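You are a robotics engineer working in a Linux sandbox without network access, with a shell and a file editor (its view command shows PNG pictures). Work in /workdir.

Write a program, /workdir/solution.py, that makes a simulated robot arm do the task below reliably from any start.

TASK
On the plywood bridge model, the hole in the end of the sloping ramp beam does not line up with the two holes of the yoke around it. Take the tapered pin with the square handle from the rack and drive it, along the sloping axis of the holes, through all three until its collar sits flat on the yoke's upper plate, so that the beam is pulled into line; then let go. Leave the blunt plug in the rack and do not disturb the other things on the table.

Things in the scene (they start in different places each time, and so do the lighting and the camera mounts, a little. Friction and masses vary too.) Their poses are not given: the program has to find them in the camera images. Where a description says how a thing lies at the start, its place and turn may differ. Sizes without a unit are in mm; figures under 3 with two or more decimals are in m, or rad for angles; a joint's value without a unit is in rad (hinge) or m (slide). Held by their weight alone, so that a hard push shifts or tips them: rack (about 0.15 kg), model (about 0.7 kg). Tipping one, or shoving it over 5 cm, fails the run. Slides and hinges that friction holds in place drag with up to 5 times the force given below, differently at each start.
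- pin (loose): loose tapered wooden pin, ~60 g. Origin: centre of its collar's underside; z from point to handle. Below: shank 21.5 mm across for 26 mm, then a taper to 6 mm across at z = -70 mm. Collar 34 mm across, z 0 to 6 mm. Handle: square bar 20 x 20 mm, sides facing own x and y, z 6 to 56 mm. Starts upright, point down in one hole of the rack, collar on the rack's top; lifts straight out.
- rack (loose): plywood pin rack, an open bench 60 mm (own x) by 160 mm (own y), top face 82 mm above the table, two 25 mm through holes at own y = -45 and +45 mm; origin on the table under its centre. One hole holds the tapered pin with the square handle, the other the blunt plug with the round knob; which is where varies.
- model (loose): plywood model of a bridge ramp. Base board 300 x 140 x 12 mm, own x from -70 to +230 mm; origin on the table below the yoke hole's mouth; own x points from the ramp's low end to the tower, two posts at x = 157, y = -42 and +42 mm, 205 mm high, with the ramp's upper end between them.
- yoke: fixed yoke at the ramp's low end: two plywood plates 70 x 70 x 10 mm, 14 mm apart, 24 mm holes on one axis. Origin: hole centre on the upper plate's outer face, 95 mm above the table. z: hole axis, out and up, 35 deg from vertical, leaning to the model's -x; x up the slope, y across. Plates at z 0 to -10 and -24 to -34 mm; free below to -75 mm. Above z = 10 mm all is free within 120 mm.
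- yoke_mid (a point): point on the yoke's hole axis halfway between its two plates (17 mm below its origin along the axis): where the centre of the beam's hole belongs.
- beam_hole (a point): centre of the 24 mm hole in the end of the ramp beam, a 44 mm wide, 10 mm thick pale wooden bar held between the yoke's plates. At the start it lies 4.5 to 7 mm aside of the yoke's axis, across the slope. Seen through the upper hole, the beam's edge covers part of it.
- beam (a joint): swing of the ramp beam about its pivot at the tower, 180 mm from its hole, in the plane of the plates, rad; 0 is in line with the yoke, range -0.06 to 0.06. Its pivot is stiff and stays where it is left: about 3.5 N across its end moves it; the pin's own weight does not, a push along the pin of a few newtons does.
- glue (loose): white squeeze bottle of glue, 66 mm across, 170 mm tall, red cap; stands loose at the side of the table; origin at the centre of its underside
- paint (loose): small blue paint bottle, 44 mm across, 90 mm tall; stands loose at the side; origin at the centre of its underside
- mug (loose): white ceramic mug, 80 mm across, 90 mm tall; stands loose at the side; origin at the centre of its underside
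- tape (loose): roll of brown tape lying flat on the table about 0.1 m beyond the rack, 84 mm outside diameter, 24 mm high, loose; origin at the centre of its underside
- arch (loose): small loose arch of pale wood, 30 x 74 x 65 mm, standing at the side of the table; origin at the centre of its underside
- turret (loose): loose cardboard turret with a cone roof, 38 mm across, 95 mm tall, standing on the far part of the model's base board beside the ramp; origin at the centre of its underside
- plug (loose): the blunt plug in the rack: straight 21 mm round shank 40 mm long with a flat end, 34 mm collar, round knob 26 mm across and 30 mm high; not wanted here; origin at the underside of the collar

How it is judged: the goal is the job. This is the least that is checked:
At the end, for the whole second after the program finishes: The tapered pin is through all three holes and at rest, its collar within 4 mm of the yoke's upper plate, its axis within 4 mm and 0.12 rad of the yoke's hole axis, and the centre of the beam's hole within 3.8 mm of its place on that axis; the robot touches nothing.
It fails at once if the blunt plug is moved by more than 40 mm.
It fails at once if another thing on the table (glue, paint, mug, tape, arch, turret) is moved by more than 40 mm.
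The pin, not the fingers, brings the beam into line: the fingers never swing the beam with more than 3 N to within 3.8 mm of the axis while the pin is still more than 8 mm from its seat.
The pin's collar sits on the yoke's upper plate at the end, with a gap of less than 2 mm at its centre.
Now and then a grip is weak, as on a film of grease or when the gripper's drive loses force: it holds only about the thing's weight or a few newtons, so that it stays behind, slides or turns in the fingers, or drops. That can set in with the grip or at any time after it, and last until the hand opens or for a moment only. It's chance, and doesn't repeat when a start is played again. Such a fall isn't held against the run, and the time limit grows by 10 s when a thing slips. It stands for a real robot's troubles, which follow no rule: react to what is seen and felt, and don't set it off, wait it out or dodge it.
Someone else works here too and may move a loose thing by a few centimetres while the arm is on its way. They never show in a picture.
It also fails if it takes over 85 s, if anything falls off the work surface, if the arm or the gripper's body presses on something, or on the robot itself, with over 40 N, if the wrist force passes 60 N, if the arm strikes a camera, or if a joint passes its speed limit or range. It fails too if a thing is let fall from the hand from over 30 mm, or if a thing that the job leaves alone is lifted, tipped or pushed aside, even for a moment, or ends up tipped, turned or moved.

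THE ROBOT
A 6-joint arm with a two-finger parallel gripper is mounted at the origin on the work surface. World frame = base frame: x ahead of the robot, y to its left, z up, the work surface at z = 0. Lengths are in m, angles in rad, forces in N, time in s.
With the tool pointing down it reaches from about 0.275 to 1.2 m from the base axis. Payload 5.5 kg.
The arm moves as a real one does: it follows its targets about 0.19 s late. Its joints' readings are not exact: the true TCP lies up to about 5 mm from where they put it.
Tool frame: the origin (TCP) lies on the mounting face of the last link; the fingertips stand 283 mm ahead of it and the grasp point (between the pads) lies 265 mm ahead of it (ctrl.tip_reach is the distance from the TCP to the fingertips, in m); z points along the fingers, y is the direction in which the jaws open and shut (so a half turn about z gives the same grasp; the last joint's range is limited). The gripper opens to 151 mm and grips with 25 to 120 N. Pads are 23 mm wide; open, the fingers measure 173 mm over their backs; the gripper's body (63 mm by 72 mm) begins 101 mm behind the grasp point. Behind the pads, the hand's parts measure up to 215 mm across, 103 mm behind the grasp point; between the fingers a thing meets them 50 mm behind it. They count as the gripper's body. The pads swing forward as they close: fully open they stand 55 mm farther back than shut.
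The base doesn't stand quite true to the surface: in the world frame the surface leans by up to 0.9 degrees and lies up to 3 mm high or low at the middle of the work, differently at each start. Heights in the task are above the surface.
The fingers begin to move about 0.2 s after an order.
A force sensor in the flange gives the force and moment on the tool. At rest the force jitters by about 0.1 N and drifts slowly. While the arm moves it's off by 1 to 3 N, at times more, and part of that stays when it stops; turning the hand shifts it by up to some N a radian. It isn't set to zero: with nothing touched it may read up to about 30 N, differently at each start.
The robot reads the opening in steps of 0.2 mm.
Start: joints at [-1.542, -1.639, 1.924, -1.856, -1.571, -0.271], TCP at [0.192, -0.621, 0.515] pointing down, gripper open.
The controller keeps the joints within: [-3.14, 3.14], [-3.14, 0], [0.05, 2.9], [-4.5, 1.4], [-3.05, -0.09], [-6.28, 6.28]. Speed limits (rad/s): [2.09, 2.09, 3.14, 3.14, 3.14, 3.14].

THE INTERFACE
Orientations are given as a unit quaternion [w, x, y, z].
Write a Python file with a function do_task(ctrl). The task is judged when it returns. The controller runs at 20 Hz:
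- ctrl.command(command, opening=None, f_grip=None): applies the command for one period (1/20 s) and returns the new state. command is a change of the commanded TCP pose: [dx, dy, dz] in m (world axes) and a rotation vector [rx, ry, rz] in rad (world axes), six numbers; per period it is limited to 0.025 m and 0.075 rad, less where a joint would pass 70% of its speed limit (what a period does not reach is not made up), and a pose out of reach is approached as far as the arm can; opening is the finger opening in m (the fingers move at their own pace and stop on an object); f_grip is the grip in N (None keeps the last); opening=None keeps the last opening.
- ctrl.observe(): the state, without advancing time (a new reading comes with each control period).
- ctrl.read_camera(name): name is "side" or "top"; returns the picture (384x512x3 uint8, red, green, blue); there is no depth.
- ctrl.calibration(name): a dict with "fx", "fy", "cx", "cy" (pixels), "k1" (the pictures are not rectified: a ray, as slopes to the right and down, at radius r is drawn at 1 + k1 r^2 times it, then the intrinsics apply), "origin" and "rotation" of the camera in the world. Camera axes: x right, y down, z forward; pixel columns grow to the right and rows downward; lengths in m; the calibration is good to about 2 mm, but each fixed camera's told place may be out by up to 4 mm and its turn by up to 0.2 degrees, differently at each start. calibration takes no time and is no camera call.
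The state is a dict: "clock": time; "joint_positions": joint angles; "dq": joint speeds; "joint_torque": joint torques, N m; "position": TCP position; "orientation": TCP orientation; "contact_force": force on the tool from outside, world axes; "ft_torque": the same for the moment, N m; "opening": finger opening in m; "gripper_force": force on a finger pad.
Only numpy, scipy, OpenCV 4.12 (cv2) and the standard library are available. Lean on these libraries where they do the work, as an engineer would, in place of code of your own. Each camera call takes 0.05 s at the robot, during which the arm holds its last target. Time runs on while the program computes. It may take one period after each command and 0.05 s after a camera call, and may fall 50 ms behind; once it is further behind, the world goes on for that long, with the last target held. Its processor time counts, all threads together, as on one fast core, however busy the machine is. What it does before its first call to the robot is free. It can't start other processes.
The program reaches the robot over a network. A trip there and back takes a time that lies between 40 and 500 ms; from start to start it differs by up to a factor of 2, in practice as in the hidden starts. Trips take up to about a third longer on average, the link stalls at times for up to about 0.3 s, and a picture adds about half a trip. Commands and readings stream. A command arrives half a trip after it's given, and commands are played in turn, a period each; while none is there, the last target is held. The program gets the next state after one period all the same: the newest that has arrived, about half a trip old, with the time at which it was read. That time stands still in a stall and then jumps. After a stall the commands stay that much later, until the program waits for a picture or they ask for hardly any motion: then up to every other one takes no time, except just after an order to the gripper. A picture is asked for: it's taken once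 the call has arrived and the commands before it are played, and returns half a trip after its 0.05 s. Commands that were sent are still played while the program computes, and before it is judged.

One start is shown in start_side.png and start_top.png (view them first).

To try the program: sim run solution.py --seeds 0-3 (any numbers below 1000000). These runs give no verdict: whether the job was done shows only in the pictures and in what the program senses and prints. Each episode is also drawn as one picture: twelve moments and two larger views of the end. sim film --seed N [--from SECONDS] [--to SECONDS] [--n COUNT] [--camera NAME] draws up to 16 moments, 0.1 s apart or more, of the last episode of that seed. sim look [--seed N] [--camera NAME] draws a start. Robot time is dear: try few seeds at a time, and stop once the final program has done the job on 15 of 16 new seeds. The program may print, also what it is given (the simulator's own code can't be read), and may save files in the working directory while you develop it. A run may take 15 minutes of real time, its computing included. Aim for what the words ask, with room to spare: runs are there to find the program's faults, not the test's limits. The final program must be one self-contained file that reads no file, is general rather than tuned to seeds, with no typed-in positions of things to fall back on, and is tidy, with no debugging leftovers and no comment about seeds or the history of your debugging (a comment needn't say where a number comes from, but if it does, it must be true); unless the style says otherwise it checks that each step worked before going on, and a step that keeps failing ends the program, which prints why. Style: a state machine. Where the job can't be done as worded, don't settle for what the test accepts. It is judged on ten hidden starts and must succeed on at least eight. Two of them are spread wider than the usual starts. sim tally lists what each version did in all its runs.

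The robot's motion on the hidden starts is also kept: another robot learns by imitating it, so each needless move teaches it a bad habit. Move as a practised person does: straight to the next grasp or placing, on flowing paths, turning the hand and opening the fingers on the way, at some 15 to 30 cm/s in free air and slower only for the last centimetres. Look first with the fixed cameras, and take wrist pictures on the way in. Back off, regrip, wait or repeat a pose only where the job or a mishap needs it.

View /workdir/start_side.png

View /workdir/start_top.png

```bash
cd /workdir; ls -la; sim --help; sim run --help; sim look --help; sim film --help; nproc; python3 -c "import cv2,scipy,numpy;print(cv2.__version__,scipy.__version__,numpy.__version__)"
```

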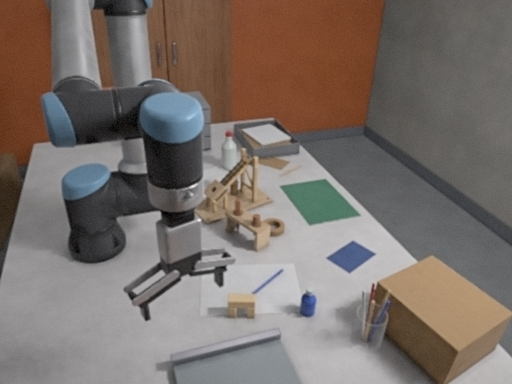

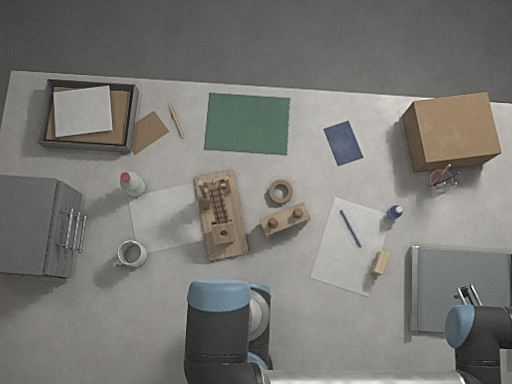

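```text
total 532
drwxr-xr-x  3 agent agent   4096 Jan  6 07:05 .
drwxr-xr-x 23 root  root    4096 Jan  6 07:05 ..
drwxr-xr-x  2 agent agent   4096 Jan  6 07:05 pics
-rw-r--r--  1 agent agent 263125 Jan  1  1970 start_side.png
-rw-r--r--  1 agent agent 263702 Jan  1  1970 start_top.png
usage: sim [-h] {run,look,film,tally} ...

positional arguments:
  {run,look,film,tally}

options:
  -h, --help            show this help message and exit
usage: sim run [-h] [--seeds SEEDS] [--film] program

positional arguments:
  program

options:
  -h, --help     show this help message and exit
  --seeds SEEDS
  --film
usage: sim look [-h] [--seed SEED] [--camera CAMERA]

options:
  -h, --help       show this help message and exit
  --seed SEED
  --camera CAMERA
usage: sim film [-h] [--seed SEED] [--from START] [--to STOP] [--n N]
                [--camera CAMERA]

options:
  -h, --help       show this help message and exit
  --seed SEED
  --from START
  --to STOP
  --n N
  --camera CAMERA
4
4.12.0 1.16.1 2.3.5
```

```bash
cd /workdir; mkdir -p dev data; cat > dev/grab.py <<'E'
import numpy as np, cv2, pickle, time
def do_task(ctrl):
    s=ctrl.observe(); print(s); print(ctrl.tip_reach, [a for a in dir(ctrl) if a[0]!='_'])
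    d={'s':s}
    for n in ('side','top'):
        d[n]=[ctrl.read_camera(n) for _ in range(2)]; d[n+'_cal']=ctrl.calibration(n); print(d[n+'_cal'], ctrl.observe()['clock'])
    pickle.dump(d,open('/workdir/data/g_%d.pkl'%(time.time()*1000),'wb'))
E
sim run dev/grab.py --seeds 0-1; ls data pics; sim look --seed 2; sim tally
python3 -c "
import cv2
a=cv2.imread('start_side.png')[135:265,180:310];b=cv2.imread('start_top.png')[155:285,185:315]
cv2.imwrite('dev/z.png',cv2.resize(cv2.hconcat([a,b]),None,fx=6,fy=6,interpolation=cv2.INTER_CUBIC))"
```

View /workdir/dev/z.png

```text
seed 0: ran (3.28 s)
  peaks (forces smoothed over 0.04 s; joint_speed as a share of its limit): {'wrist_N': 0.06, 'joint_speed': 0.0}
  printed:
    {'clock': 0.0, 'joint_positions': array([-1.54202285, -1.63871255,  1.92424355, -1.85629131, -1.57080054,
           -0.2710595 ]), 'dq': array([ 0.00154268, -0.000743  , -0.00269171, -0.00122448, -0.00179665,
           -0.00042656]), 'joint_torque': array([-2.50176105e-01, -4.00965160e+01, -4.72341603e+01, -4.56081544e+00,
           -1.13768434e-02,  1.15623085e-02]), 'position': array([ 0.19194515, -0.62101152,  0.5151886 ]), 'orientation': array([-1.28786447e-05,  8.04785884e-01, -5.93565228e-01, -1.27614744e-05]), 'contact_force': array([  9.17144893,  17.81651864, -29.85472379]), 'ft_torque': array([ 0.59453082, -0.02801943,  0.16680471]), 'gripper_force': 0.0, 'opening': 0.150752}
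    0.2832 ['MotionError', 'calibration', 'command', 'observe', 'read_camera', 'tip_reach']
    {'fx': 422.6964334328715, 'fy': 422.6964334328715, 'cx': 251.75882681720864, 'cy': 189.4405603382903, 'k1': -0.08062847724591238, 'origin': array([ 0.10369406, -1.23839037,  0.87387907]), 'rotation': array([-0.49467805,  0.85044286, -0.15320311,  0.09257095])} 0.8333
    {'fx': 516.499906758582, 'fy': 516.499906758582, 'cx': 254.2053573855709, 'cy': 192.9434949549155, 'k1': -0.024341193468411498, 'origin': array([ 0.18927025, -0.02479797,  1.75825767]), 'rotation': array([ 0.08311372, -0.69598875,  0.70904056, -0.07715738])} 1.8417
seed 1: ran (3.21 s)
  peaks (forces smoothed over 0.04 s; joint_speed as a share of its limit): {'wrist_N': 0.04, 'joint_speed': 0.0}
  printed:
    {'clock': 0.0, 'joint_positions': array([-1.54199515, -1.63868713,  1.92420505, -1.85631882, -1.5707925 ,
           -0.27098631]), 'dq': array([-0.00063148,  0.00043258, -0.00250507, -0.00032639,  0.00174401,
            0.00267395]), 'joint_torque': array([ 5.67415442e-01, -4.08588525e+01, -4.70799357e+01, -4.52907672e+00,
            5.96021840e-02,  2.68029729e-02]), 'position': array([ 0.19196394, -0.62102855,  0.5152017 ]), 'orientation': array([ 6.19813959e-07,  8.04772383e-01, -5.93583534e-01,  2.91820483e-06]), 'contact_force': array([  2.70538889, -16.85025714,  -7.69480858]), 'ft_torque': array([ 0.0482924 , -0.00698137,  0.04471069]), 'gripper_force': 0.0, 'opening': 0.150752}
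    0.2832 ['MotionError', 'calibration', 'command', 'observe', 'read_camera', 'tip_reach']
    {'fx': 422.6964334328715, 'fy': 422.6964334328715, 'cx': 251.75882681720864, 'cy': 189.4405603382903, 'k1': -0.08062847724591238, 'origin': array([ 0.1141459 , -1.21577647,  0.90201817]), 'rotation': array([-0.48710492,  0.85275826, -0.17171767,  0.07775077])} 0.825
    {'fx': 516.499906758582, 'fy': 516.499906758582, 'cx': 254.2053573855709, 'cy': 192.9434949549155, 'k1': -0.024341193468411498, 'origin': array([1.95904932e-01, 1.16320158e-03, 1.78278268e+00]), 'rotation': array([ 0.07886717, -0.69087441,  0.71460142, -0.07627134])} 1.7667
2 run
data:
g_1799219179805.pkl
g_1799219180078.pkl

pics:
picture: /workdir/pics/look_1.png
version 1, dev/grab.py: 2 runs, on seeds 0-1; peak wrist force 0 N, highest fall 0 mm, largest shift of a thing to be left alone 0 mm
The program as it stands hasn't run.
```

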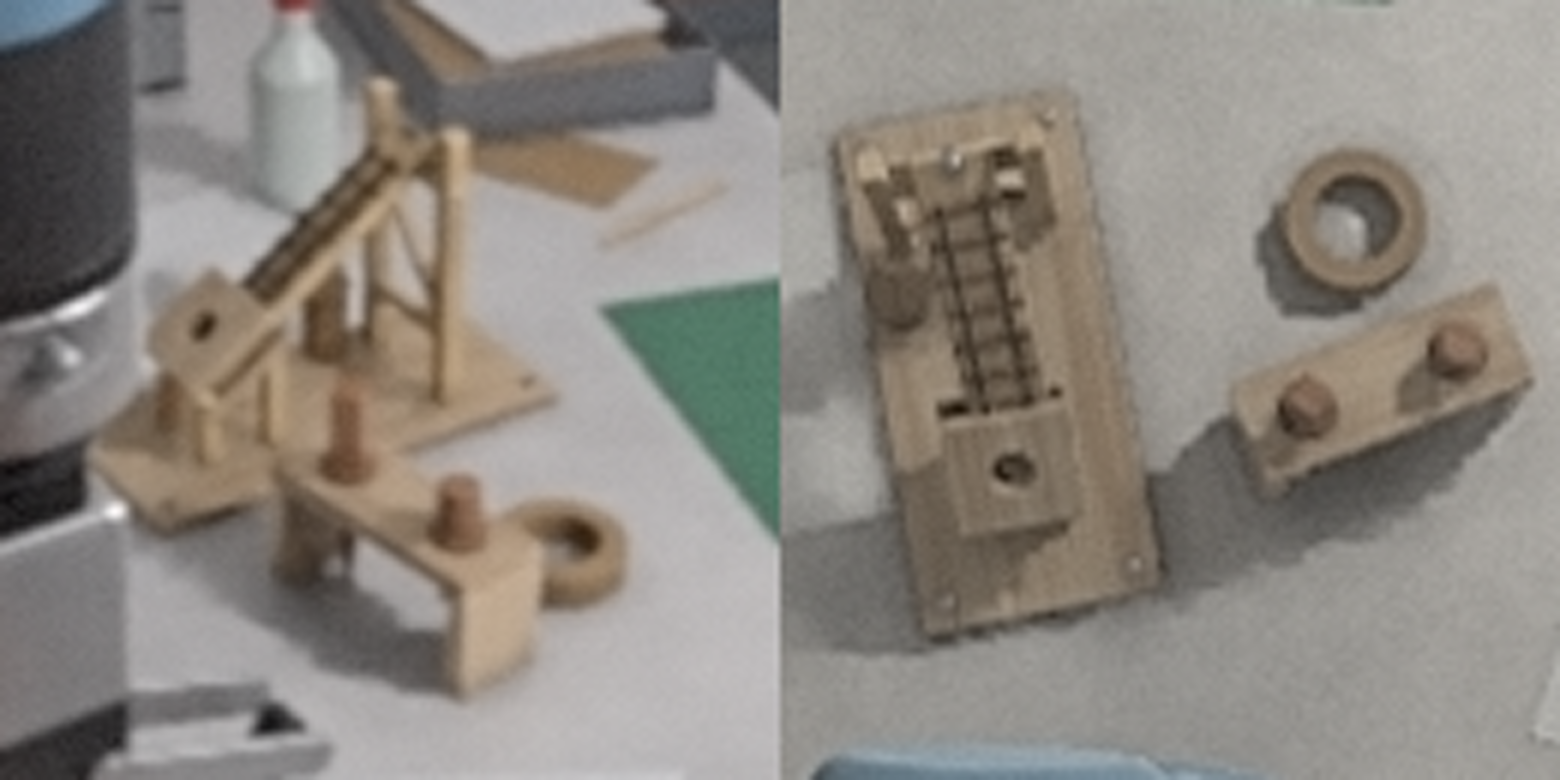

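```bash
cd /workdir; for s in 3 4 5 6 7 8 9 10; do sim look --seed $s --camera top; sim look --seed $s --camera side; done; python3 -c "
import cv2,glob
for f in sorted(glob.glob('pics/*')): print(f,cv2.imread(f).shape)"
```

View /workdir/pics/look_1.png

```text
picture: /workdir/pics/look_2.png
picture: /workdir/pics/look_3.png
picture: /workdir/pics/look_4.png
picture: /workdir/pics/look_5.png
picture: /workdir/pics/look_6.png
picture: /workdir/pics/look_7.png
picture: /workdir/pics/look_8.png
picture: /workdir/pics/look_9.png
picture: /workdir/pics/look_10.png
picture: /workdir/pics/look_11.png
picture: /workdir/pics/look_12.png
picture: /workdir/pics/look_13.png
picture: /workdir/pics/look_14.png
picture: /workdir/pics/look_15.png
picture: /workdir/pics/look_16.png
picture: /workdir/pics/look_17.png
pics/look_1.png (384, 512, 3)
pics/look_10.png (384, 512, 3)
pics/look_11.png (384, 512, 3)
pics/look_12.png (384, 512, 3)
pics/look_13.png (384, 512, 3)
pics/look_14.png (384, 512, 3)
pics/look_15.png (384, 512, 3)
pics/look_16.png (384, 512, 3)
pics/look_17.png (384, 512, 3)
pics/look_2.png (384, 512, 3)
pics/look_3.png (384, 512, 3)
pics/look_4.png (384, 512, 3)
pics/look_5.png (384, 512, 3)
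pics/look_6.png (384, 512, 3)
pics/look_7.png (384, 512, 3)
pics/look_8.png (384, 512, 3)
pics/look_9.png (384, 512, 3)
```

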